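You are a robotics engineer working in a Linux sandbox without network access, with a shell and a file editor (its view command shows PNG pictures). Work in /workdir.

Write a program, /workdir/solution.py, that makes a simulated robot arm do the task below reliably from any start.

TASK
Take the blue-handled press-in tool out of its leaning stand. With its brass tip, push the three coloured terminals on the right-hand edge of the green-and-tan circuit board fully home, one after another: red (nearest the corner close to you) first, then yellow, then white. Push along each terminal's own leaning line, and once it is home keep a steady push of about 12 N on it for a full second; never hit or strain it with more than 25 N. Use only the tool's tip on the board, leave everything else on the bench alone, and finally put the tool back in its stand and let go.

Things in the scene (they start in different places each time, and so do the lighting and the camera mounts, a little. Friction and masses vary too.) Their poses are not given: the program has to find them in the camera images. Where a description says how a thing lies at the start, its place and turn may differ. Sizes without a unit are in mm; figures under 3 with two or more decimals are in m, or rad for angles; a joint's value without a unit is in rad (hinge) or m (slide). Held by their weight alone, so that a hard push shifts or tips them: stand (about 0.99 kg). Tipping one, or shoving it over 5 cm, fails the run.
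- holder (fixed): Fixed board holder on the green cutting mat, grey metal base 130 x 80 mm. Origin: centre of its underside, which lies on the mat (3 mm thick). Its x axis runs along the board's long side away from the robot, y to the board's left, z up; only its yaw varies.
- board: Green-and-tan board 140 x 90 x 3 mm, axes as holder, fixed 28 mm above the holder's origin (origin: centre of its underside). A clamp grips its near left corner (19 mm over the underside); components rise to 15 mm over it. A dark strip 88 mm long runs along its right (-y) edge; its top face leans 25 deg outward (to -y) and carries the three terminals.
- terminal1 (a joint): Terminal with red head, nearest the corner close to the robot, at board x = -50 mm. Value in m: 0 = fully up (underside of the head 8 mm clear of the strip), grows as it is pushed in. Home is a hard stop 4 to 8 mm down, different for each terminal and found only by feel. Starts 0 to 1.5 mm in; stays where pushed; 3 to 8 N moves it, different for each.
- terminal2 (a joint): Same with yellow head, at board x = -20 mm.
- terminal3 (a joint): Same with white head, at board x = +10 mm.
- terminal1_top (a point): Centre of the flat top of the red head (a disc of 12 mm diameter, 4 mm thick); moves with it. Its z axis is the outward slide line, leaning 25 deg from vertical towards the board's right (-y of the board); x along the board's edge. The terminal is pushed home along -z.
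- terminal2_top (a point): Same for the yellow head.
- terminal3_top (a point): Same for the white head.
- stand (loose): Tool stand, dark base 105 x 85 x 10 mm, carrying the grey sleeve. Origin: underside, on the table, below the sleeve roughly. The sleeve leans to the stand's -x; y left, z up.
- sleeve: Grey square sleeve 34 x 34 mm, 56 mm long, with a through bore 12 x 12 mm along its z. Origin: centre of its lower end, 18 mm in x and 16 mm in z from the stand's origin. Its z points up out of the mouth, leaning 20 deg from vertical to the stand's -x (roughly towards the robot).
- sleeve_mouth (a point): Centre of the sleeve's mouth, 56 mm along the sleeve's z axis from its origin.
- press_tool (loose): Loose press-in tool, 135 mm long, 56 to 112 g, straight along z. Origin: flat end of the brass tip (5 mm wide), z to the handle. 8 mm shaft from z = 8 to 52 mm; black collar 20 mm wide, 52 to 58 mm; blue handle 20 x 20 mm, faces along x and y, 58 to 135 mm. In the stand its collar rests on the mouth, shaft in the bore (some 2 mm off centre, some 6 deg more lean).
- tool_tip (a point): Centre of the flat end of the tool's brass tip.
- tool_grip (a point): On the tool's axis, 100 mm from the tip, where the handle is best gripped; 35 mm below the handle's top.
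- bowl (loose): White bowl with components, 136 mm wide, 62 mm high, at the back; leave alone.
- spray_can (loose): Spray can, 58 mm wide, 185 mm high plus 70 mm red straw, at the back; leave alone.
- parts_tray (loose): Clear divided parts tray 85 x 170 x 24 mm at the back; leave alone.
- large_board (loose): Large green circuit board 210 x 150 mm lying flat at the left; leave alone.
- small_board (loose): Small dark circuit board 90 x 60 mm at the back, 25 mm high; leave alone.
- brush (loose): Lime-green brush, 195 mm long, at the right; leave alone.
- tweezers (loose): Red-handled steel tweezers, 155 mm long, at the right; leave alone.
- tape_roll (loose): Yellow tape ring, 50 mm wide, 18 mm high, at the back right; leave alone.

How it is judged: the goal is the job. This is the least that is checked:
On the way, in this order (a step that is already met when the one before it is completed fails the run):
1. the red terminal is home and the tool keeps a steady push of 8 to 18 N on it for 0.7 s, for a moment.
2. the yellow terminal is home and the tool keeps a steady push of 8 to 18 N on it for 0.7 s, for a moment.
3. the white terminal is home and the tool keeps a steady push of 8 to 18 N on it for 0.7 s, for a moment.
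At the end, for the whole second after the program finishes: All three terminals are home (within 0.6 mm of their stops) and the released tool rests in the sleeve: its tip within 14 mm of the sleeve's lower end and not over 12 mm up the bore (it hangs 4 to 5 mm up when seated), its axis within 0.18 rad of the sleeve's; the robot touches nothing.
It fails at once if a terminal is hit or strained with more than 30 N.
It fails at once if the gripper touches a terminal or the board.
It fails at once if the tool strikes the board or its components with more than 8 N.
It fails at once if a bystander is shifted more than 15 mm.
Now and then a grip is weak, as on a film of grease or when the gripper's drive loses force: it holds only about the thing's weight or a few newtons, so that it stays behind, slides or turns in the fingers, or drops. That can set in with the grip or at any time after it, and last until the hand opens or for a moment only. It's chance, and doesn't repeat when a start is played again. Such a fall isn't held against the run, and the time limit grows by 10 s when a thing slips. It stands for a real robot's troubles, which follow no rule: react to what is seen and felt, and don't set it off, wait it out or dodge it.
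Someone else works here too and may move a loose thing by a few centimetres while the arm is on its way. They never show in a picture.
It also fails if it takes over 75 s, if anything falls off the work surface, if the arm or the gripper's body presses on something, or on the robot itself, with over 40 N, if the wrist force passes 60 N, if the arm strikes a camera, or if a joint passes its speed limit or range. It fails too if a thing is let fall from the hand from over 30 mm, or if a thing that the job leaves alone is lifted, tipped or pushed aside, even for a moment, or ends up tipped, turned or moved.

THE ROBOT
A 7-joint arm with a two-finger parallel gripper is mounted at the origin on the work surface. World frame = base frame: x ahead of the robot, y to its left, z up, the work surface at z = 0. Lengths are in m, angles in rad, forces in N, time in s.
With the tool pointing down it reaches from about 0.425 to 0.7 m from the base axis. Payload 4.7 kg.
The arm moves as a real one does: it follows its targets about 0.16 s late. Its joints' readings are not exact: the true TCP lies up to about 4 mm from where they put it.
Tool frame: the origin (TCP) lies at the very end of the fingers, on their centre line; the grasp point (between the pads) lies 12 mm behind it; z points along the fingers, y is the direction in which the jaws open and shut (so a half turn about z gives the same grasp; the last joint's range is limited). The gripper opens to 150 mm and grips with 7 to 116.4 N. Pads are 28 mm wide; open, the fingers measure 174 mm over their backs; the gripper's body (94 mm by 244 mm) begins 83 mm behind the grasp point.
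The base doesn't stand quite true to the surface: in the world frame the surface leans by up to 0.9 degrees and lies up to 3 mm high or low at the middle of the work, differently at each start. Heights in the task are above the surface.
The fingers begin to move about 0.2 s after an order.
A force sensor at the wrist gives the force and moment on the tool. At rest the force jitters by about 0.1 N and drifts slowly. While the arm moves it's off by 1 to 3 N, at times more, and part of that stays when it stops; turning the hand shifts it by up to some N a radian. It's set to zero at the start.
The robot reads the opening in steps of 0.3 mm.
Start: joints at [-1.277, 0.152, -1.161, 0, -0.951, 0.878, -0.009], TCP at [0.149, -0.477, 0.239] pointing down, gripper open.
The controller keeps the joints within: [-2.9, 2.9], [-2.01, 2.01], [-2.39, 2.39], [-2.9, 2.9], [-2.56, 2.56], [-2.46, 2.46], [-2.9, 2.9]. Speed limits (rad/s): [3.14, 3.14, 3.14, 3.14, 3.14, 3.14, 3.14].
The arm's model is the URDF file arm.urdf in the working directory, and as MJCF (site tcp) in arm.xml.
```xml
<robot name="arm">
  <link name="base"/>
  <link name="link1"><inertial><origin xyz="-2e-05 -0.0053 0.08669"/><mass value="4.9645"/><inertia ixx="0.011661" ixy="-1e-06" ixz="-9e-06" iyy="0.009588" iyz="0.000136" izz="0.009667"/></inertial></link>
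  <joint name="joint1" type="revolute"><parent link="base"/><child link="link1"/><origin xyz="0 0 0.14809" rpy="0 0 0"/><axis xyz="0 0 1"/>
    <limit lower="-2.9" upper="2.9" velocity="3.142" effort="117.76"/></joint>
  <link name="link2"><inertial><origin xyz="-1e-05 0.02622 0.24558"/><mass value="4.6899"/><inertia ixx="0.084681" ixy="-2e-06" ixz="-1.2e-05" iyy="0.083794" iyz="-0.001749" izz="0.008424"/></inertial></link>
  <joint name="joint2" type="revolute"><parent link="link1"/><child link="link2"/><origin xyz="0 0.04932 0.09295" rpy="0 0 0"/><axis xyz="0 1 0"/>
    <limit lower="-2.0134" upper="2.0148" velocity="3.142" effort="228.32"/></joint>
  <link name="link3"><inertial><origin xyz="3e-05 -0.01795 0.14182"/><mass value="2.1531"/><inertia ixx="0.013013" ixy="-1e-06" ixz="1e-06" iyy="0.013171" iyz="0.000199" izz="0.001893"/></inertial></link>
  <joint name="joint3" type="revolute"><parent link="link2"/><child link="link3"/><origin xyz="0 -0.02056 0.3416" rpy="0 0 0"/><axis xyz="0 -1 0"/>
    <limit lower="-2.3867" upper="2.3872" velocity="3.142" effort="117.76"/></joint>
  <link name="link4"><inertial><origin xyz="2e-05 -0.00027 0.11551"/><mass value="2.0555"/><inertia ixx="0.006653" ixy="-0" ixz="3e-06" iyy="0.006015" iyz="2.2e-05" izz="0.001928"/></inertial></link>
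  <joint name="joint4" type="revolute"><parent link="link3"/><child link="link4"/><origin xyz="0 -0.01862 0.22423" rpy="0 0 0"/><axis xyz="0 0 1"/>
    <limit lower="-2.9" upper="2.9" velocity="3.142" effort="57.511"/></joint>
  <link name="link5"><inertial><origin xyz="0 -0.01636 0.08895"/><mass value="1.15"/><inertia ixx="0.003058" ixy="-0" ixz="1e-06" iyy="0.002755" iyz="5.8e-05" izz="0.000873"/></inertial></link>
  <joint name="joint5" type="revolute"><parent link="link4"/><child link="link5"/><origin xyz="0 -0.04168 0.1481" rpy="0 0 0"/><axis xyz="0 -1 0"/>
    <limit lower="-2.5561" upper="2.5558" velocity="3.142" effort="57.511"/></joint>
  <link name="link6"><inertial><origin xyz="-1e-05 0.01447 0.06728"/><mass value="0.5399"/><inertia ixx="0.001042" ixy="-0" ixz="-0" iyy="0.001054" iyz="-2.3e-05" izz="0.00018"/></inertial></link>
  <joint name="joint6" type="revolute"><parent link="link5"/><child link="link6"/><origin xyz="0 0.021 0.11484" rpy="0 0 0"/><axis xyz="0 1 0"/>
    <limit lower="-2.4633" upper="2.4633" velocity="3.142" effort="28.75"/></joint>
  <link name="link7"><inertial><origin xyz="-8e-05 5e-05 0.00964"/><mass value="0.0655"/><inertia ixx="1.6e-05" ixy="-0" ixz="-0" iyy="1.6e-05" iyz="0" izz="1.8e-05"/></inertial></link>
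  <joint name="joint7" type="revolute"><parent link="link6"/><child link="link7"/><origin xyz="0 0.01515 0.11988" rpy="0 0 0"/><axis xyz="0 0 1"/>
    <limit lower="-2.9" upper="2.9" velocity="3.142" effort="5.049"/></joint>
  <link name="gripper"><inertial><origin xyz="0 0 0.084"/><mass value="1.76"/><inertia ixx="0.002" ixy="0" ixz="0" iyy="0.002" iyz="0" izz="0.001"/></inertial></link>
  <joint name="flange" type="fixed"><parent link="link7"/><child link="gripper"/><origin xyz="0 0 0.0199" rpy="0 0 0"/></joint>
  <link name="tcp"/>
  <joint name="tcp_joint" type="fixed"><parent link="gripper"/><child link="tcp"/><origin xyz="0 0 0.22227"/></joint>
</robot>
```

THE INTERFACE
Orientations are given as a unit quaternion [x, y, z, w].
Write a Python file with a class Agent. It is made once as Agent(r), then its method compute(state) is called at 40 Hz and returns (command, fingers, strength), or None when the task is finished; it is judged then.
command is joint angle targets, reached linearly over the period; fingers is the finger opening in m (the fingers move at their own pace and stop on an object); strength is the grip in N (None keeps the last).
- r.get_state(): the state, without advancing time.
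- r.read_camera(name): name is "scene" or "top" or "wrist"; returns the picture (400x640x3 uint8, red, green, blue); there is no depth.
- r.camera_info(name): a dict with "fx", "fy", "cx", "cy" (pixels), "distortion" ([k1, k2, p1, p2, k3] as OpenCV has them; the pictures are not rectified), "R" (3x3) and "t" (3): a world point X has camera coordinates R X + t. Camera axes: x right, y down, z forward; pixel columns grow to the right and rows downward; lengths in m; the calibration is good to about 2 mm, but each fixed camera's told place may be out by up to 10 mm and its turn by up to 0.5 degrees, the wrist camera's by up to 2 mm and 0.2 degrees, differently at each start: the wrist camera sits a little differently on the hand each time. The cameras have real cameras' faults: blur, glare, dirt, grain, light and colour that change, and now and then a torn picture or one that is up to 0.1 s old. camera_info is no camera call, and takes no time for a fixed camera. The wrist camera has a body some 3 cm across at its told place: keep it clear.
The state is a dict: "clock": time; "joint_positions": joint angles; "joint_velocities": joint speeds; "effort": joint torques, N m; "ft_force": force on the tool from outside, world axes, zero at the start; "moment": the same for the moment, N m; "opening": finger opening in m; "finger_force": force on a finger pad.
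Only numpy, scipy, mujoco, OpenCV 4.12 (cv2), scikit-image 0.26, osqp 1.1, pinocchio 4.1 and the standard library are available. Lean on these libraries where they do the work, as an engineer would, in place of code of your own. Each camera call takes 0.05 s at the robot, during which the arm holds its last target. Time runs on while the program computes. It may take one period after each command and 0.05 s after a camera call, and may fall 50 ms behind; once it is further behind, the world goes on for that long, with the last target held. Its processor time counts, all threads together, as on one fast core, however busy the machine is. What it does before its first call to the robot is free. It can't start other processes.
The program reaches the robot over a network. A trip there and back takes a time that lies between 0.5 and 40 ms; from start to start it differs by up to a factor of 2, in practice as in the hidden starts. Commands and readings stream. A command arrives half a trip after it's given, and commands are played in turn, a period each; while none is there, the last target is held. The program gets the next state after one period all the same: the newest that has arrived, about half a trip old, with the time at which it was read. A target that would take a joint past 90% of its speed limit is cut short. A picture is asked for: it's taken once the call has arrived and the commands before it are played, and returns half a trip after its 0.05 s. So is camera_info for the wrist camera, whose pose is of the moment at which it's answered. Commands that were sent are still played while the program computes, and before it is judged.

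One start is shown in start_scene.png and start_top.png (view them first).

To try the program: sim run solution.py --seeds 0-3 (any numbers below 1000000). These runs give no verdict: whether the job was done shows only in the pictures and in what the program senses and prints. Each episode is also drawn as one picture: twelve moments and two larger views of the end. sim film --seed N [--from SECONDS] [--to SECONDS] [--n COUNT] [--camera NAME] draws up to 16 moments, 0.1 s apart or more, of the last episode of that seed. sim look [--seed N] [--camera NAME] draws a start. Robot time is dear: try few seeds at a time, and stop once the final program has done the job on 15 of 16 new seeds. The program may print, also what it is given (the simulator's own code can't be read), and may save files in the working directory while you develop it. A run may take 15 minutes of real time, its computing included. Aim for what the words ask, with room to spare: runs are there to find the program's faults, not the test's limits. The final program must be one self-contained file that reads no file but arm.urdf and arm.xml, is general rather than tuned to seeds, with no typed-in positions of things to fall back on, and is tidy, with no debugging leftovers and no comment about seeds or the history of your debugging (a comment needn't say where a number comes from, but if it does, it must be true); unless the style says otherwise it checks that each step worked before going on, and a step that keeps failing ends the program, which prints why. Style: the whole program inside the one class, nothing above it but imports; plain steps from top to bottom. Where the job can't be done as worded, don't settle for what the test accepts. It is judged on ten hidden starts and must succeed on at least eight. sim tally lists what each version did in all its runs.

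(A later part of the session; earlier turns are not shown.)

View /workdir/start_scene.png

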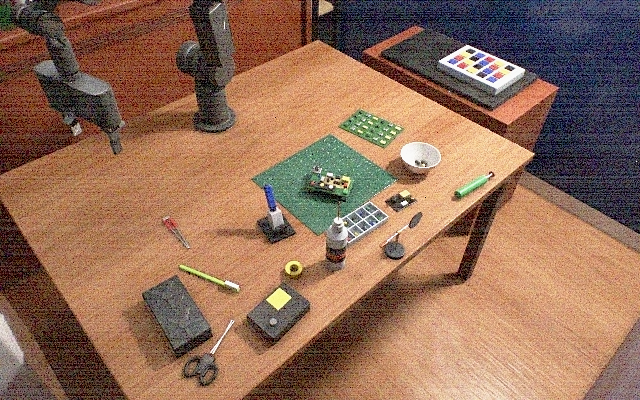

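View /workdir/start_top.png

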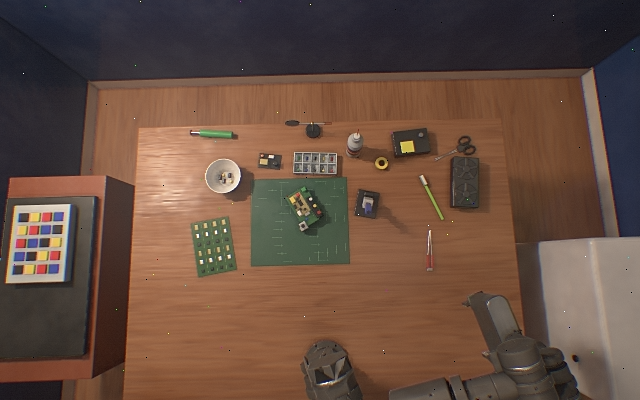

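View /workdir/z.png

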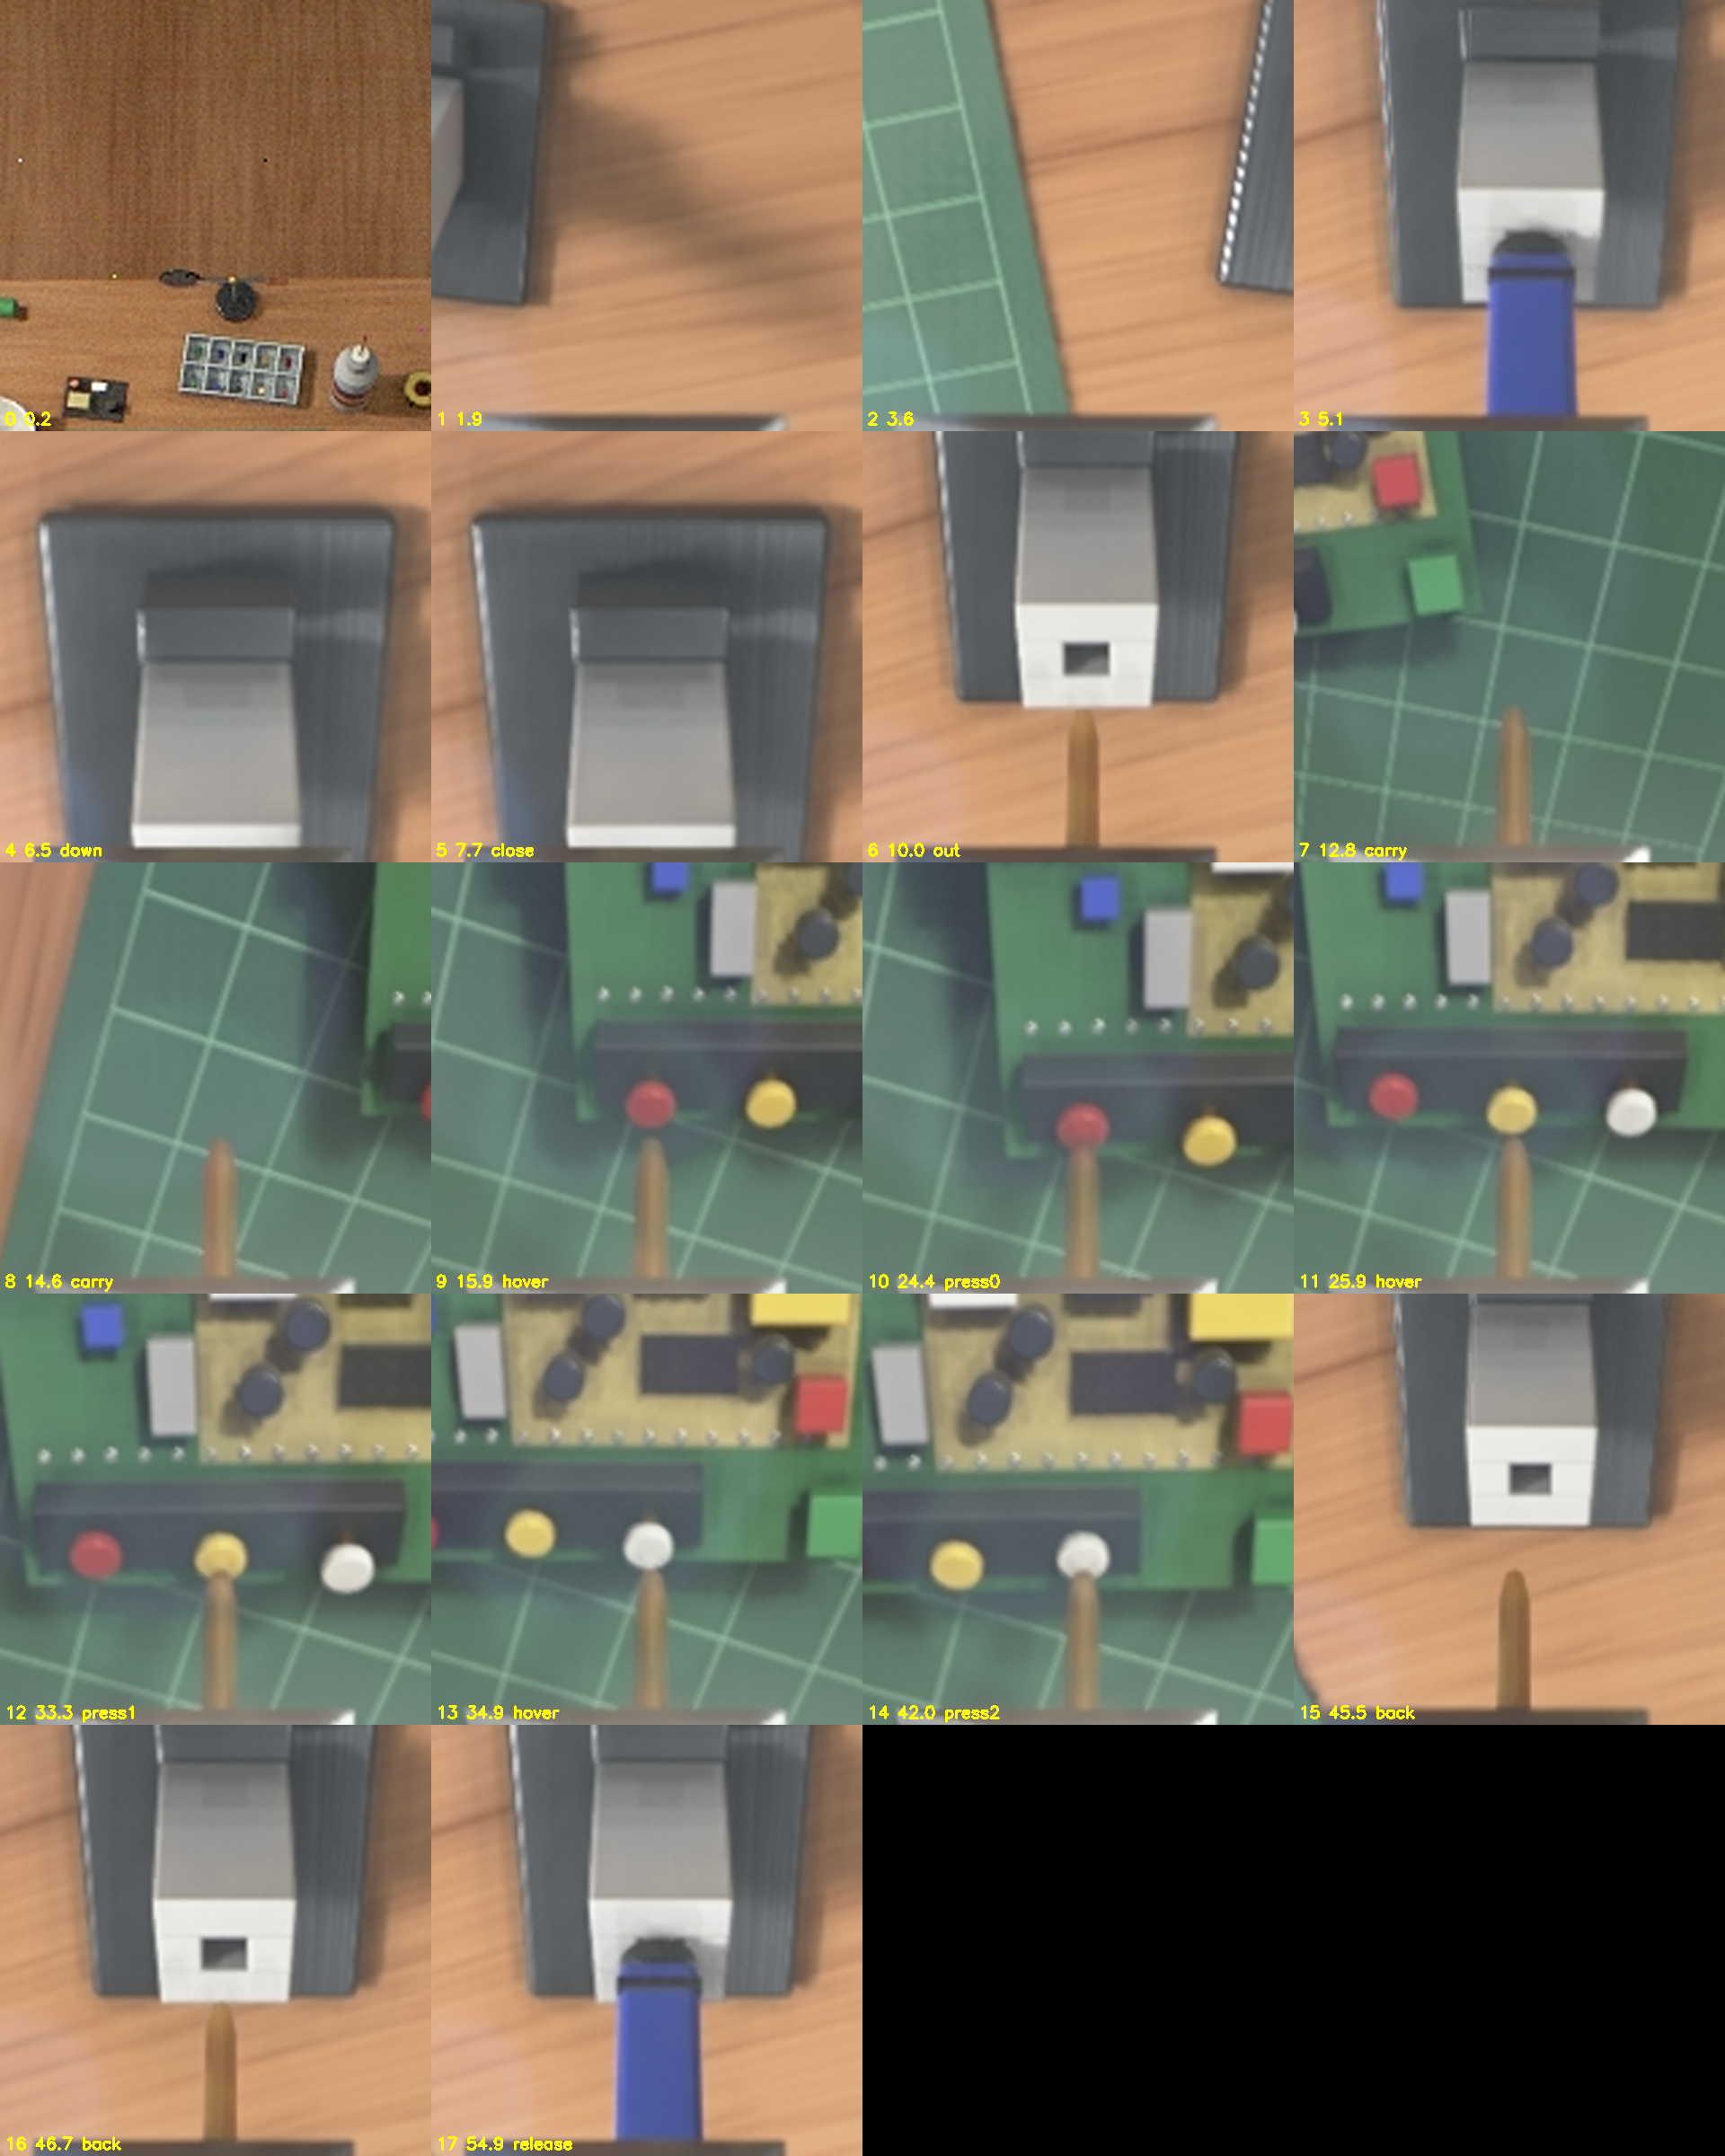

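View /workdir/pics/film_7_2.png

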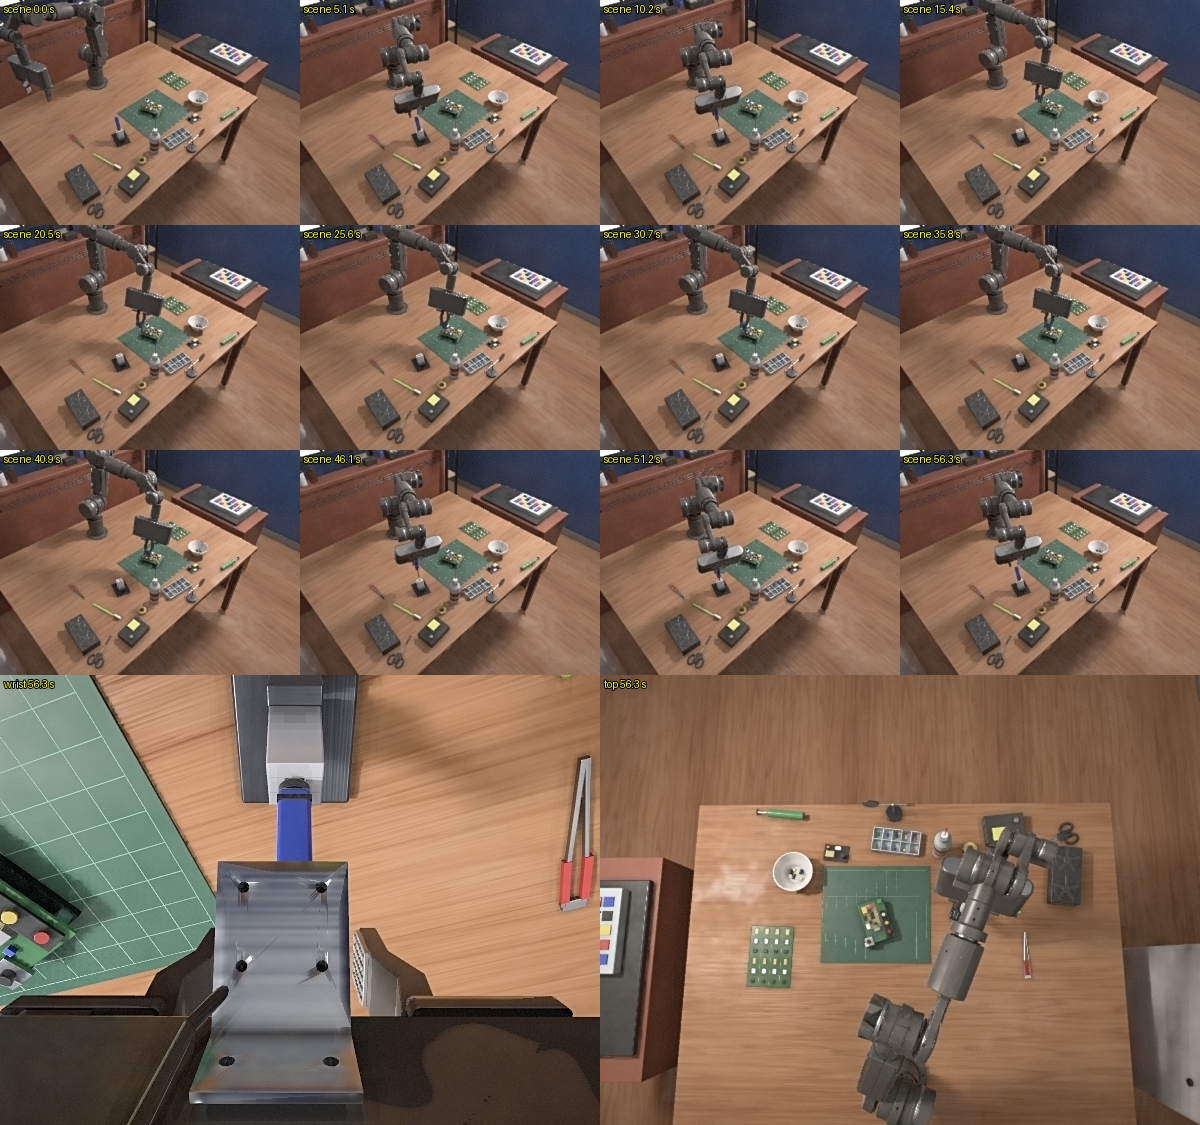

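```bash
cd /workdir; cat > dev/jr.py <<'E'
import pickle,sys,numpy as np,mujoco
np.set_printoptions(precision=1,suppress=True,linewidth=250,sign=' ',floatmode='fixed')
m=mujoco.MjModel.from_xml_path('arm.xml'); d=mujoco.MjData(m)
log,pics=pickle.load(open(f'dev/run_{sys.argv[1]}.pkl','rb'))
step=int(sys.argv[2])
for tag in sys.argv[3:]:
    if '-' in tag: a,b=map(float,tag.split('-')); L=[l for l in log if a<=l[0]['clock']<=b]
    else: L=[l for l in log if l[2]==tag]
    q0=L[0][1]; f0=L[0][0]['ft_force']; d.qpos[:]=q0; mujoco.mj_forward(m,d); print(tag,q0,'grav',d.qfrc_bias)
    for st,q,t in L[::step]:
        d.qpos[:]=st['joint_positions']; mujoco.mj_forward(m,d)
        print('%.2f'%st['clock'],'cmd',(q-q0)*1e3,'err',(st['joint_positions']-q)*1e3,'eff',st['effort']-d.qfrc_bias,'%.1f'%np.linalg.norm(st['ft_force']-f0))
E
python dev/jr.py 91113 8 35-43;  python dev/jr.py 08813 8 press0;python dev/tr.py 08813 8 press0 press1
```

```text
35-43 [ 0.3  0.2 -1.5 -0.4 -0.5  0.9 -1.6] grav [  0.0 -31.3  25.7  -2.8   2.8  -0.0  -0.0]
35.00 cmd [ 0.0  0.0  0.0  0.0  0.0  0.0  0.0] err [ 1.2 -0.1  0.1  0.1 -0.3 -0.0 -0.2] eff [-4.2 11.8 11.0  2.9  2.6  1.1 -0.2] 0.0
35.20 cmd [ 0.8  0.4 -1.6 -0.1  0.4 -1.2  1.4] err [-0.5 -0.3  1.6  0.2 -0.7  1.1 -1.7] eff [-4.2 11.9  9.4  2.7  3.0  1.0 -0.0] 0.4
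35.40 cmd [ 1.6  0.8 -3.2 -0.2  0.9 -2.3  2.9] err [-1.3 -0.3  3.2  0.3 -0.2  2.5 -2.1] eff [-2.5 11.8  5.4  2.6  2.4  0.2  0.2] 0.5
35.60 cmd [ 2.4  1.3 -4.7 -0.2  1.3 -3.5  4.3] err [-2.1 -0.3  4.8  0.4 -0.3  3.6 -1.7] eff [ 0.3 11.9 -0.8  2.4  2.3 -1.0  0.2] 0.7
35.80 cmd [ 3.2  1.7 -6.3 -0.3  1.7 -4.7  5.8] err [-2.9 -0.4  6.3  0.5 -0.6  2.6 -1.4] eff [ 4.1 11.9 -9.1  2.0  2.7 -1.1  0.2] 0.8
36.00 cmd [ 4.0  2.1 -7.8 -0.4  2.2 -5.8  7.2] err [-2.2 -0.4  4.4  0.5 -0.3  1.7 -1.4] eff [ 3.8 11.7 -9.5  1.7  2.3 -1.2  0.2] 0.6
36.20 cmd [ 4.8  2.6 -9.4 -0.5  2.6 -7.0  8.6] err [-1.1 -0.4  2.3  0.6 -0.7  1.3 -1.3] eff [ 3.7 11.9 -9.6  1.2  2.8 -1.1  0.2] 0.6
36.40 cmd [  5.6   3.0 -10.9  -0.6   3.0  -8.2  10.1] err [-0.7 -0.4  1.6  0.7 -0.1  1.1 -1.3] eff [ 3.7 11.9 -9.7  0.8  2.3 -1.1  0.2] 0.4
36.60 cmd [  6.4   3.5 -12.5  -0.7   3.5  -9.3  11.5] err [-0.6 -0.4  1.4  0.8 -0.3  1.0 -1.3] eff [ 3.7 11.9 -9.6  0.3  2.3 -1.1  0.2] 0.6
36.80 cmd [  7.2   3.9 -14.0  -0.8   3.9 -10.5  13.0] err [-0.7 -0.4  1.4  0.9 -0.3  1.0 -1.3] eff [ 3.7 11.9 -9.7 -0.3  2.3 -1.1  0.2] 0.7
37.00 cmd [  8.0   4.4 -15.5  -0.9   4.3 -11.6  14.4] err [-0.7 -0.4  1.3  1.0 -0.4  1.0 -1.2] eff [ 3.7 11.8 -9.6 -1.0  2.3 -1.1  0.2] 0.7
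37.20 cmd [  8.8   4.8 -17.1  -0.9   4.8 -12.8  15.8] err [-0.7 -0.4  1.4  1.1 -0.4  1.0 -1.3] eff [ 3.7 11.8 -9.7 -1.6  2.3 -1.1  0.2] 0.6
37.40 cmd [  9.6   5.3 -18.6  -1.0   5.2 -13.9  17.3] err [-0.7 -0.4  1.3  1.2 -0.4  1.0 -1.3] eff [ 3.7 11.9 -9.6 -2.5  2.3 -1.0  0.2] 0.7
37.60 cmd [ 10.4   5.8 -20.1  -1.1   5.7 -15.1  18.7] err [-0.8 -0.5  1.5  1.2 -0.4  1.2 -1.7] eff [  4.1  12.4 -10.1  -3.2   2.3  -1.2   0.2] 1.3
37.80 cmd [ 11.2   6.3 -21.6  -1.2   6.1 -16.2  20.2] err [-0.9 -0.9  2.2 -0.3 -0.2  1.9 -2.4] eff [  4.2  13.6 -11.0  -2.3   2.1  -1.2   0.2] 4.2
38.00 cmd [ 12.0   6.8 -23.1  -1.3   6.6 -17.4  21.6] err [-1.7 -1.3  2.8 -1.0  0.2  2.9 -2.4] eff [  4.3  14.3 -11.7  -1.9   2.0  -1.2   0.2] 5.8
38.20 cmd [ 12.8   7.3 -24.6  -1.4   7.0 -18.5  23.1] err [-5.9 -1.3  2.8 -1.0  0.4  2.3 -2.1] eff [  4.2  14.1 -11.6  -2.0   1.8  -1.1   0.1] 4.6
38.40 cmd [ 13.6   7.8 -26.1  -1.5   7.5 -19.7  24.5] err [-11.6  -1.2   2.5  -0.8   0.3   1.4  -1.7] eff [  4.3  13.7 -11.2  -2.0   2.0  -1.1   0.1] 4.2
38.60 cmd [ 14.4   8.3 -27.6  -1.6   7.9 -20.8  26.0] err [-12.3  -1.3   2.7  -0.9  -0.2   1.6   1.0] eff [  4.8  14.1 -11.5  -2.1   2.3  -1.2   0.2] 5.3
38.80 cmd [ 15.2   8.8 -29.0  -1.7   8.4 -22.0  27.4] err [-12.4  -1.3   2.6  -0.8   0.0   1.5  -0.3] eff [  4.9  14.0 -11.5  -2.2   2.0  -1.2   0.2] 5.0
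39.00 cmd [ 16.0   9.3 -30.5  -1.8   8.8 -23.1  28.8] err [-12.3  -1.3   2.7  -1.2   0.1   1.6  -0.9] eff [  4.6  14.1 -11.5  -1.7   2.0  -1.2   0.2] 5.3
39.20 cmd [ 16.8   9.9 -32.0  -1.9   9.3 -24.3  30.3] err [-12.2  -1.3   2.7  -1.3   0.1   1.5  -2.3] eff [  4.6  14.2 -11.6  -1.7   2.0  -1.2   0.2] 5.3
39.40 cmd [ 17.6  10.4 -33.4  -2.0   9.7 -25.4  31.7] err [-12.2  -1.3   2.7  -1.3   0.1   1.6  -2.4] eff [  4.6  14.2 -11.6  -1.7   1.9  -1.3   0.2] 5.4
39.60 cmd [ 18.4  10.9 -34.9  -2.1  10.2 -26.5  33.2] err [-12.2  -1.3   2.7  -1.3   0.1   1.6  -2.3] eff [  4.6  14.2 -11.6  -1.7   2.0  -1.2   0.2] 5.4
39.80 cmd [ 19.2  11.5 -36.3  -2.2  10.7 -27.7  34.6] err [-12.2  -1.4   2.7  -1.5   0.2   1.7  -2.4] eff [  4.7  14.3 -11.7  -1.5   1.9  -1.2   0.2] 6.2
40.00 cmd [ 19.7  11.9 -37.4  -2.3  11.0 -28.5  35.7] err [-12.2  -1.7   3.3  -2.3   0.6   3.2  -2.1] eff [  4.9  15.6 -12.7  -1.1   1.7  -1.2   0.2] 8.3
40.20 cmd [ 20.1  12.1 -38.0  -2.3  11.2 -29.0  36.3] err [-12.1  -2.0   3.5  -2.8   0.9   4.1  -1.7] eff [  5.0  16.3 -13.3  -0.7   1.6  -1.2   0.2] 9.9
40.40 cmd [ 20.3  12.3 -38.4  -2.3  11.3 -29.3  36.7] err [-12.0  -2.1   3.6  -3.1   1.2   4.6  -1.4] eff [  5.1  16.6 -13.6  -0.4   1.5  -1.3   0.2] 10.9
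40.60 cmd [ 20.4  12.3 -38.6  -2.3  11.4 -29.4  36.9] err [-12.0  -2.1   3.7  -3.3   1.3   5.0  -1.3] eff [  5.2  16.8 -13.8  -0.4   1.5  -1.3   0.2] 11.3
40.80 cmd [ 20.5  12.4 -38.7  -2.3  11.4 -29.5  37.0] err [-12.0  -2.2   3.8  -3.5   1.4   5.1  -1.2] eff [  5.2  17.0 -13.9  -0.3   1.4  -1.3   0.2] 11.6
41.00 cmd [ 20.5  12.4 -38.8  -2.3  11.5 -29.6  37.1] err [-12.0  -2.2   3.8  -3.5   1.4   5.3  -1.1] eff [  5.2  17.1 -14.0  -0.3   1.4  -1.2   0.1] 12.0
41.20 cmd [ 20.6  12.4 -38.9  -2.4  11.5 -29.7  37.2] err [-12.0  -2.3   3.8  -3.6   1.4   5.4  -1.1] eff [  5.3  17.2 -14.1  -0.3   1.4  -1.2   0.1] 11.9
41.40 cmd [ 20.6  12.5 -38.9  -2.4  11.5 -29.7  37.2] err [-12.0  -2.3   3.8  -3.6   1.5   5.4  -1.1] eff [  5.2  17.2 -14.1  -0.3   1.4  -1.3   0.2] 12.2
41.60 cmd [ 20.6  12.5 -38.9  -2.4  11.5 -29.7  37.2] err [-12.0  -2.2   3.8  -3.7   1.5   5.4  -1.1] eff [  5.3  17.2 -14.1  -0.3   1.4  -1.2   0.2] 12.1
41.80 cmd [ 20.6  12.5 -38.9  -2.4  11.5 -29.7  37.2] err [-12.0  -2.3   3.8  -3.6   1.5   5.4  -1.1] eff [  5.3  17.2 -14.1  -0.2   1.3  -1.2   0.2] 12.0
42.16 cmd [ 11.4   6.4 -22.0  -1.2   6.2 -16.5  20.5] err [ -2.8   3.8 -13.1  -4.7   6.7  -7.8  15.6] eff [ 0.1 11.5 -7.3 -0.0  0.6 -0.3 -0.2] 12.1
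42.36 cmd [-0.1 -0.0  0.1  0.0 -0.0  0.1 -0.1] err [  3.4  11.3 -29.0  -4.9   9.4 -18.2  19.3] eff [ -4.3 -16.1  13.7   1.7  -1.8   1.1  -0.2] 1.7
42.56 cmd [ 0.2 -4.0 13.8  0.6 -5.0 11.9 -6.0] err [ -2.1   7.9 -19.7  -3.8   7.5 -11.5   8.9] eff [ -3.4 -12.7  10.4   3.1  -2.3   1.2  -0.2] 1.0
42.76 cmd [  1.3 -17.0  76.6   2.2 -24.9  63.5 -30.9] err [ -1.0  12.5 -55.3  -2.1  16.9 -43.2  21.2] eff [  0.4 -15.3  13.0   2.7  -2.0   1.1  -0.1] 1.4
42.96 cmd [  2.2 -22.3 128.7   2.1 -38.5 104.1 -49.7] err [  1.9   4.5 -43.4  -0.9  12.4 -34.8  16.4] eff [  2.4 -11.4   9.5   3.0  -2.3   1.2  -0.2] 1.3
press0 [ 0.3  0.1 -1.6 -0.3 -0.5  0.9 -1.8] grav [  0.0 -29.2  25.9  -2.7   3.1  -0.3  -0.0]
15.75 cmd [ 0.0  0.0  0.0  0.0  0.0  0.0  0.0] err [-0.0 -0.1  0.1  0.2 -0.2  0.0 -0.2] eff [ 3.9 11.4 10.5 -3.1  2.3  1.2  0.2] 0.0
15.95 cmd [ 0.8  0.2 -1.7 -0.2  0.4 -1.1  1.4] err [-0.6 -0.2  1.8  0.2 -0.4  1.2 -1.1] eff [ 3.9 11.4  8.7 -3.2  2.3  1.0  0.2] 0.2
16.15 cmd [ 1.6  0.4 -3.4 -0.4  0.8 -2.3  2.8] err [-0.7 -0.2  3.6  0.2 -0.4  2.3 -1.2] eff [ 4.0 11.4  4.3 -3.1  2.3  0.3  0.2] 0.1
16.35 cmd [ 2.4  0.7 -5.1 -0.6  1.2 -3.4  4.2] err [-0.7 -0.2  5.3  0.2 -0.4  3.5 -1.2] eff [ 4.0 11.4 -2.6 -3.2  2.4 -0.8  0.2] 0.1
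16.55 cmd [ 3.1  0.9 -6.8 -0.8  1.6 -4.6  5.7] err [-0.7 -0.2  7.0  0.2 -0.5  2.6 -1.3] eff [  3.9  11.5 -10.8  -3.1   2.5  -1.1   0.3] 0.3
16.75 cmd [ 3.9  1.1 -8.5 -0.9  2.1 -5.7  7.1] err [-0.7 -0.4  3.9  0.2 -0.4  1.8 -1.2] eff [ 4.1 12.7 -9.8 -3.2  2.3 -1.2  0.2] 0.4
16.95 cmd [  4.7   1.4 -10.3  -1.1   2.5  -6.9   8.5] err [-0.7 -0.3  2.3  0.4 -0.2  1.2 -1.3] eff [  4.0  11.3 -10.0  -3.4   2.4  -1.1   0.1] 0.6
17.15 cmd [  5.5   1.6 -12.0  -1.3   2.9  -8.0   9.9] err [-0.7  0.0  1.7  0.6 -0.7  1.1 -1.3] eff [ 3.9 11.4 -9.9 -3.8  2.8 -1.1  0.2] 0.2
17.35 cmd [  6.3   1.9 -13.7  -1.5   3.3  -9.2  11.4] err [-0.7 -0.1  1.6 -0.2 -0.1  0.9 -1.3] eff [ 3.9 11.7 -9.9 -3.1  2.4 -1.1  0.2] 0.3
17.55 cmd [  7.1   2.1 -15.3  -1.7   3.7 -10.3  12.8] err [-0.7 -0.4  1.5 -0.0 -0.6  0.9 -1.3] eff [ 3.9 12.7 -9.9 -3.0  2.8 -1.1  0.2] 0.3
17.75 cmd [  7.9   2.4 -17.0  -1.9   4.2 -11.5  14.2] err [-0.7 -0.5  1.6  0.1 -0.1  1.3 -1.3] eff [  4.0  11.9 -10.1  -3.0   2.4  -1.2   0.2] 0.5
17.95 cmd [  8.7   2.7 -18.7  -2.1   4.6 -12.6  15.7] err [-0.7  0.0  1.5  0.3 -0.6  0.9 -1.2] eff [ 4.0 11.4 -9.9 -3.4  2.7 -1.1  0.2] 0.4
18.15 cmd [  9.4   2.9 -20.3  -2.3   5.0 -13.7  17.1] err [-0.7 -0.1  1.5  0.4 -0.1  1.4 -1.2] eff [  3.9  11.6 -10.0  -3.1   2.3  -1.2   0.2] 1.1
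18.35 cmd [ 10.1   3.2 -21.7  -2.5   5.4 -14.7  18.3] err [-0.8 -0.6  1.9 -0.7 -0.3  0.9 -1.2] eff [  4.3  12.8 -11.0  -2.5   2.5  -1.2   0.2] 3.4
18.55 cmd [ 10.7   3.4 -23.0  -2.6   5.7 -15.5  19.3] err [-3.2 -0.7  1.9 -0.8  0.4  0.3 -0.9] eff [  4.3  13.5 -11.0  -2.5   1.9  -1.0   0.2] 2.7
18.75 cmd [ 11.3   3.6 -24.3  -2.8   6.0 -16.4  20.4] err [-6.1 -1.0  2.0 -0.6  0.6  0.2 -0.4] eff [  4.3  14.2 -11.1  -2.6   1.8  -1.0   0.1] 2.9
18.95 cmd [ 11.9   3.8 -25.5  -2.9   6.3 -17.2  21.5] err [-8.6 -1.3  2.1 -0.6  0.6  0.1  0.5] eff [  4.8  14.8 -11.2  -2.7   1.9  -1.0   0.2] 3.8
19.15 cmd [ 12.4   4.0 -26.6  -3.0   6.6 -18.0  22.5] err [-8.7 -1.5  2.2 -0.5  0.6  0.2  0.8] eff [  4.6  15.6 -11.4  -2.8   1.9  -1.0   0.2] 3.8
19.35 cmd [ 12.9   4.2 -27.7  -3.2   6.9 -18.8  23.4] err [-8.5 -0.9  2.2 -1.1  0.8  0.1  0.9] eff [  4.4  13.2 -11.5  -2.2   1.8  -1.0   0.1] 4.4
19.55 cmd [ 13.5   4.4 -28.8  -3.3   7.2 -19.5  24.4] err [-8.5 -0.9  2.2 -1.1  0.7  0.1  0.9] eff [  4.4  13.2 -11.5  -2.2   1.8  -1.0   0.2] 4.1
19.75 cmd [ 14.0   4.6 -29.8  -3.4   7.5 -20.3  25.3] err [-8.4 -0.8  2.2 -1.1  0.7  0.1  0.9] eff [  4.4  13.2 -11.5  -2.3   1.8  -1.0   0.1] 4.3
19.95 cmd [ 14.5   4.8 -30.9  -3.6   7.8 -21.0  26.2] err [-8.5 -0.8  2.2 -1.1  0.8  0.1  0.9] eff [  4.4  13.2 -11.5  -2.2   1.8  -1.0   0.2] 4.3
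20.15 cmd [ 15.0   5.1 -32.0  -3.7   8.1 -21.8  27.2] err [-8.4 -0.8  2.2 -1.1  0.7  0.1  0.9] eff [  4.4  13.2 -11.5  -2.2   1.8  -1.0   0.2] 4.1
20.35 cmd [ 15.6   5.3 -33.1  -3.8   8.3 -22.5  28.2] err [-8.5 -0.8  2.2 -1.1  0.7  0.1  0.9] eff [  4.3  13.2 -11.5  -2.3   1.8  -1.0   0.2] 4.1
20.55 cmd [ 16.1   5.5 -34.2  -4.0   8.6 -23.3  29.1] err [-8.4 -0.9  2.3 -1.1  0.7  0.1  0.8] eff [  4.4  13.2 -11.5  -2.3   1.8  -1.0   0.2] 4.2
20.75 cmd [ 16.6   5.7 -35.2  -4.1   8.9 -24.0  30.0] err [-8.5 -1.0  2.4 -1.4  0.8  0.3  0.0] eff [  4.5  13.8 -11.9  -2.0   1.7  -1.1   0.2] 5.6
20.95 cmd [ 17.0   5.9 -36.0  -4.2   9.1 -24.5  30.7] err [-8.6 -1.3  2.7 -2.0  0.9  0.4 -0.9] eff [  4.8  14.4 -12.3  -1.6   1.7  -1.2   0.2] 7.0
21.15 cmd [ 17.3   6.0 -36.6  -4.3   9.3 -25.0  31.3] err [-8.6 -1.5  2.9 -2.4  0.9  0.7 -0.9] eff [  4.9  14.8 -12.7  -1.4   1.7  -1.3   0.3] 8.2
21.35 cmd [ 17.5   6.1 -37.2  -4.4   9.4 -25.3  31.8] err [-8.7 -1.7  3.1 -2.8  0.9  0.7 -0.9] eff [  5.0  15.3 -13.0  -1.1   1.7  -1.3   0.3] 9.0
21.55 cmd [ 17.7   6.2 -37.5  -4.4   9.6 -25.6  32.1] err [-8.7 -1.8  3.2 -3.1  1.0  0.8 -0.9] eff [  5.2  15.5 -13.2  -0.9   1.7  -1.4   0.2] 9.9
21.75 cmd [ 17.9   6.2 -37.9  -4.4   9.6 -25.8  32.4] err [-8.9 -1.9  3.3 -3.4  1.0  0.6 -1.0] eff [  5.5  15.8 -13.3  -0.8   1.7  -1.3   0.3] 10.1
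21.95 cmd [ 18.0   6.3 -38.2  -4.5   9.7 -26.0  32.6] err [-9.0 -2.0  3.3 -3.4  1.0  0.8 -0.8] eff [  5.7  16.0 -13.5  -0.8   1.8  -1.4   0.3] 10.6
22.15 cmd [ 18.1   6.4 -38.4  -4.5   9.8 -26.2  32.9] err [-9.1 -2.1  3.5 -3.5  1.0  0.9 -0.6] eff [  5.9  16.2 -13.6  -0.7   1.8  -1.4   0.2] 10.9
22.35 cmd [ 18.2   6.4 -38.6  -4.5   9.8 -26.3  33.0] err [-9.2 -2.1  3.6 -3.5  0.9  1.0 -0.6] eff [  6.1  16.3 -13.8  -0.7   1.9  -1.6   0.3] 11.3
22.55 cmd [ 18.3   6.4 -38.7  -4.6   9.9 -26.4  33.2] err [-9.3 -2.2  3.6 -3.7  0.9  0.6 -0.6] eff [  6.2  16.5 -13.7  -0.4   1.9  -1.3   0.2] 11.0
22.75 cmd [ 18.4   6.5 -38.9  -4.6   9.9 -26.6  33.3] err [-9.4 -2.2  3.6 -3.8  0.8  0.4 -0.8] eff [  6.4  16.5 -13.8  -0.5   2.0  -1.3   0.3] 11.1
22.95 cmd [ 18.5   6.5 -39.0  -4.6  10.0 -26.6  33.4] err [-9.5 -2.2  3.6 -3.9  0.8  0.5 -0.6] eff [  6.5  16.6 -13.9  -0.5   2.1  -1.4   0.3] 11.6
23.15 cmd [ 18.5   6.5 -39.1  -4.6  10.0 -26.7  33.5] err [-9.5 -2.2  3.6 -3.9  1.2  0.7 -0.7] eff [  6.6  16.8 -13.8  -0.5   1.7  -1.4   0.3] 11.7
23.35 cmd [ 18.5   6.5 -39.2  -4.6  10.0 -26.8  33.6] err [-9.6 -2.3  3.6 -3.9  1.2  0.8 -0.8] eff [  6.6  16.8 -14.0  -0.5   1.7  -1.4   0.3] 12.0
23.55 cmd [ 18.6   6.5 -39.3  -4.6  10.0 -26.8  33.6] err [-9.6 -2.3  3.7 -3.9  1.2  0.8 -0.8] eff [  6.7  16.9 -13.9  -0.5   1.6  -1.5   0.3] 12.1
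press0
15.75 cmd [0. 0. 0.] at [0.09 0.03 0.04] F [ 0.   -0.02 -0.03] 19.8 79.4 press0
15.95 cmd [ 0.   -0.   -0.95] at [ 0.11 -0.12  0.  ] F [0.09 0.04 0.09] 19.8 79.4 press0
16.15 cmd [ 0.   -0.   -1.91] at [ 0.28 -0.51 -0.12] F [ 0.03  0.08 -0.06] 19.8 79.4 press0
16.35 cmd [ 0.   -0.   -2.86] at [ 0.51 -0.92 -0.3 ] F [ 0.07  0.1  -0.02] 19.8 79.4 press0
16.55 cmd [ 0.   -0.   -3.81] at [ 0.6  -2.05 -0.37] F [ 0.15  0.18 -0.11] 19.8 79.4 press0
16.75 cmd [ 0.   -0.   -4.76] at [ 0.3  -0.87 -2.71] F [-0.11  0.38 -0.15] 19.8 79.4 press0
16.95 cmd [ 0.   -0.   -5.74] at [ 0.15 -0.45 -4.49] F [ 0.6  -0.05 -0.02] 19.8 79.4 press0
17.15 cmd [ 0.   -0.   -6.69] at [ 0.16  0.05 -6.01] F [ 0.2  -0.15 -0.01] 19.8 79.4 press0
17.35 cmd [ 0.   -0.   -7.64] at [-0.17 -0.11 -6.68] F [ 0.17 -0.28  0.07] 19.8 79.4 press0
17.55 cmd [ 0.   -0.   -8.61] at [-0.05  0.06 -7.62] F [ 0.17  0.19 -0.14] 19.8 79.4 press0
17.75 cmd [ 0.   -0.   -9.55] at [ 0.04 -0.1  -8.49] F [0.18 0.13 0.42] 19.8 79.4 press0
17.95 cmd [  0.    -0.   -10.52] at [ 0.01  0.08 -9.87] F [ 0.36  0.03 -0.1 ] 19.8 79.4 press0
18.15 cmd [  0.    -0.   -11.46] at [  0.11  -0.02 -10.7 ] F [0.34 0.32 0.97] 19.8 79.4 press0
18.35 cmd [  0.    -0.   -12.26] at [ -0.28  -0.26 -10.76] F [1.01 0.33 3.21] 19.8 79.4 press0
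18.55 cmd [  0.    -0.   -12.96] at [ -1.37  -0.42 -10.78] F [ 0.66 -0.24  2.61] 19.8 79.4 press0
18.75 cmd [  0.    -0.   -13.71] at [ -2.51  -0.13 -10.77] F [ 0.97 -0.01  2.68] 19.8 79.4 press0
18.95 cmd [  0.    -0.   -14.41] at [ -3.53   0.15 -10.79] F [0.7  0.07 3.67] 19.8 79.4 press0
19.15 cmd [  0.    -0.   -15.06] at [ -3.51   0.14 -11.3 ] F [0.8  0.16 3.69] 19.8 79.4 press0
19.35 cmd [  0.    -0.   -15.69] at [ -3.71   0.12 -12.08] F [1.35 0.34 4.11] 19.8 79.4 press0
19.55 cmd [  0.    -0.   -16.32] at [ -3.71   0.12 -12.74] F [1.09 0.01 3.97] 19.8 79.4 press0
19.75 cmd [  0.    -0.   -16.95] at [ -3.7    0.11 -13.37] F [1.32 0.09 4.1 ] 19.8 79.4 press0
19.95 cmd [  0.    -0.   -17.58] at [ -3.71   0.1  -14.  ] F [1.43 0.06 3.99] 19.8 79.4 press0
20.15 cmd [  0.    -0.   -18.21] at [ -3.7    0.11 -14.64] F [1.27 0.34 3.88] 19.8 79.4 press0
20.35 cmd [  0.    -0.   -18.85] at [ -3.72   0.11 -15.26] F [1.56 0.45 3.7 ] 19.8 79.4 press0
20.55 cmd [  0.   -0.  -19.5] at [ -3.7    0.07 -15.88] F [1.29 0.18 3.92] 19.8 79.4 press0
20.75 cmd [  0.   -0.  -20.1] at [ -3.8    0.1  -16.21] F [1.74 0.61 5.23] 19.8 79.4 press0
20.95 cmd [  0.    -0.   -20.57] at [ -3.96   0.03 -16.25] F [1.99 0.54 6.66] 19.8 79.4 press0
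21.15 cmd [  0.    -0.   -20.95] at [ -4.05   0.03 -16.31] F [2.48 0.94 7.77] 19.8 79.4 press0
21.35 cmd [  0.    -0.   -21.25] at [ -4.21  -0.05 -16.32] F [2.6 1.2 8.5] 19.8 79.4 press0
21.55 cmd [  0.    -0.   -21.47] at [ -4.25  -0.09 -16.35] F [2.89 1.3  9.32] 19.8 79.4 press0
21.75 cmd [  0.    -0.   -21.68] at [ -4.43  -0.17 -16.35] F [2.68 1.18 9.6 ] 19.8 79.4 press0
21.95 cmd [  0.    -0.   -21.84] at [ -4.47  -0.14 -16.41] F [ 2.89  1.16 10.13] 19.8 79.4 press0
22.15 cmd [  0.    -0.   -21.97] at [ -4.49  -0.15 -16.4 ] F [ 2.94  1.04 10.39] 19.8 79.4 press0
22.35 cmd [  0.    -0.   -22.09] at [ -4.52  -0.15 -16.41] F [ 3.29  1.02 10.74] 19.8 79.4 press0
22.55 cmd [  0.    -0.   -22.18] at [ -4.65  -0.24 -16.4 ] F [ 2.49  0.89 10.64] 19.8 79.4 press0
22.75 cmd [  0.    -0.   -22.28] at [ -4.75  -0.25 -16.45] F [ 2.83  0.96 10.66] 19.8 79.4 press0
22.95 cmd [  0.    -0.   -22.36] at [ -4.78  -0.23 -16.45] F [ 2.9   0.95 11.13] 19.8 79.4 press0
23.15 cmd [  0.    -0.   -22.43] at [ -4.79  -0.32 -16.47] F [ 2.96  1.4  11.18] 19.8 79.4 press0
23.35 cmd [  0.    -0.   -22.47] at [ -4.81  -0.31 -16.48] F [ 3.09  1.44 11.47] 19.8 79.4 press0
23.55 cmd [  0.   -0.  -22.5] at [ -4.81  -0.32 -16.47] F [ 3.1   1.17 11.61] 19.8 79.4 press0
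press1
25.56 cmd [0. 0. 0.] at [0.01 0.05 0.13] F [ 0.02 -0.1   0.04] 19.8 79.4 press1
25.76 cmd [ 0. -0. -1.] at [-0.01 -0.05  0.12] F [0.3  0.   0.19] 19.8 79.4 press1
25.96 cmd [ 0. -0. -2.] at [ 0.28 -0.47 -0.09] F [-0.23  0.12 -0.17] 19.8 79.4 press1
26.16 cmd [ 0. -0. -3.] at [ 0.67 -0.94 -0.38] F [-0.06 -0.21 -0.04] 19.8 79.4 press1
26.36 cmd [ 0. -0. -4.] at [ 0.79 -2.28 -0.56] F [-0.14 -0.42  0.41] 19.8 79.4 press1
26.56 cmd [ 0. -0. -5.] at [ 0.53 -0.95 -3.14] F [-0.04  0.11  0.  ] 19.8 79.4 press1
26.76 cmd [ 0. -0. -6.] at [ 0.34 -0.31 -5.11] F [-0.4  -0.14 -0.19] 19.8 79.4 press1
26.96 cmd [ 0. -0. -7.] at [ 0.33 -0.19 -6.4 ] F [-0.31 -0.06  0.18] 19.8 79.4 press1
27.16 cmd [ 0. -0. -8.] at [ 0.41 -0.11 -7.45] F [-0.38  0.2   0.16] 19.8 79.4 press1
27.36 cmd [ 0. -0. -9.] at [ 0.49 -0.13 -8.5 ] F [-0.34  0.14  0.01] 19.8 79.4 press1
27.56 cmd [  0.  -0. -10.] at [ 0.54 -0.12 -9.56] F [-0.21  0.05 -0.39] 19.8 79.4 press1
27.76 cmd [  0.  -0. -11.] at [  0.63  -0.17 -10.6 ] F [-0.48  0.18  0.11] 19.8 79.4 press1
27.96 cmd [  0.  -0. -12.] at [  0.12  -0.28 -10.74] F [0.1  0.39 2.36] 19.8 79.4 press1
28.16 cmd [  0.    -0.   -12.99] at [ -0.48  -0.37 -10.78] F [0.52 0.34 4.19] 19.8 79.4 press1
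28.36 cmd [  0.    -0.   -13.77] at [ -0.66  -0.46 -10.88] F [1.53 0.93 6.66] 19.8 79.4 press1
28.56 cmd [  0.    -0.   -14.38] at [ -0.72  -0.49 -11.29] F [1.75 0.96 7.02] 19.8 79.4 press1
28.76 cmd [  0.    -0.   -14.99] at [ -0.71  -0.48 -11.83] F [1.82 0.81 7.06] 19.8 79.4 press1
28.96 cmd [  0.   -0.  -15.6] at [ -0.72  -0.51 -12.3 ] F [1.64 0.85 7.05] 19.8 79.4 press1
29.16 cmd [  0.    -0.   -16.21] at [ -0.83  -0.54 -13.21] F [1.68 0.66 6.84] 19.8 79.4 press1
29.36 cmd [  0.    -0.   -16.81] at [ -0.82  -0.54 -13.88] F [1.63 0.9  7.18] 19.8 79.4 press1
29.56 cmd [  0.   -0.  -17.4] at [ -0.79  -0.55 -14.5 ] F [1.4  0.57 7.07] 19.8 79.4 press1
29.76 cmd [  0.    -0.   -17.93] at [ -0.87  -0.55 -14.83] F [1.99 0.73 8.15] 19.8 79.4 press1
29.96 cmd [  0.    -0.   -18.33] at [ -1.09  -0.65 -14.85] F [2.19 1.02 9.21] 19.8 79.4 press1
30.16 cmd [  0.    -0.   -18.61] at [ -1.16  -0.69 -14.91] F [ 2.56  1.36 10.29] 19.8 79.4 press1
30.36 cmd [  0.    -0.   -18.77] at [ -1.19  -0.7  -14.92] F [ 2.75  1.42 10.94] 19.8 79.4 press1
30.56 cmd [  0.    -0.   -18.94] at [ -1.43  -0.81 -14.92] F [ 1.99  1.31 10.84] 19.8 79.4 press1
30.76 cmd [  0.    -0.   -19.05] at [ -1.43  -0.83 -14.92] F [ 2.34  1.32 11.24] 19.8 79.4 press1
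30.96 cmd [  0.    -0.   -19.13] at [ -1.43  -0.83 -14.94] F [ 2.51  1.25 11.6 ] 19.8 79.4 press1
31.16 cmd [  0.    -0.   -19.17] at [ -1.44  -0.82 -14.95] F [ 2.5   1.35 11.84] 19.8 79.4 press1
31.36 cmd [  0.    -0.   -19.21] at [ -1.43  -0.83 -14.95] F [ 2.42  1.2  11.62] 19.8 79.4 press1
31.56 cmd [  0.    -0.   -19.24] at [ -1.47  -0.82 -14.93] F [ 2.61  1.26 11.7 ] 19.8 79.4 press1
31.76 cmd [  0.    -0.   -19.25] at [ -1.47  -0.82 -14.95] F [ 2.54  1.35 11.92] 19.8 79.4 press1
```

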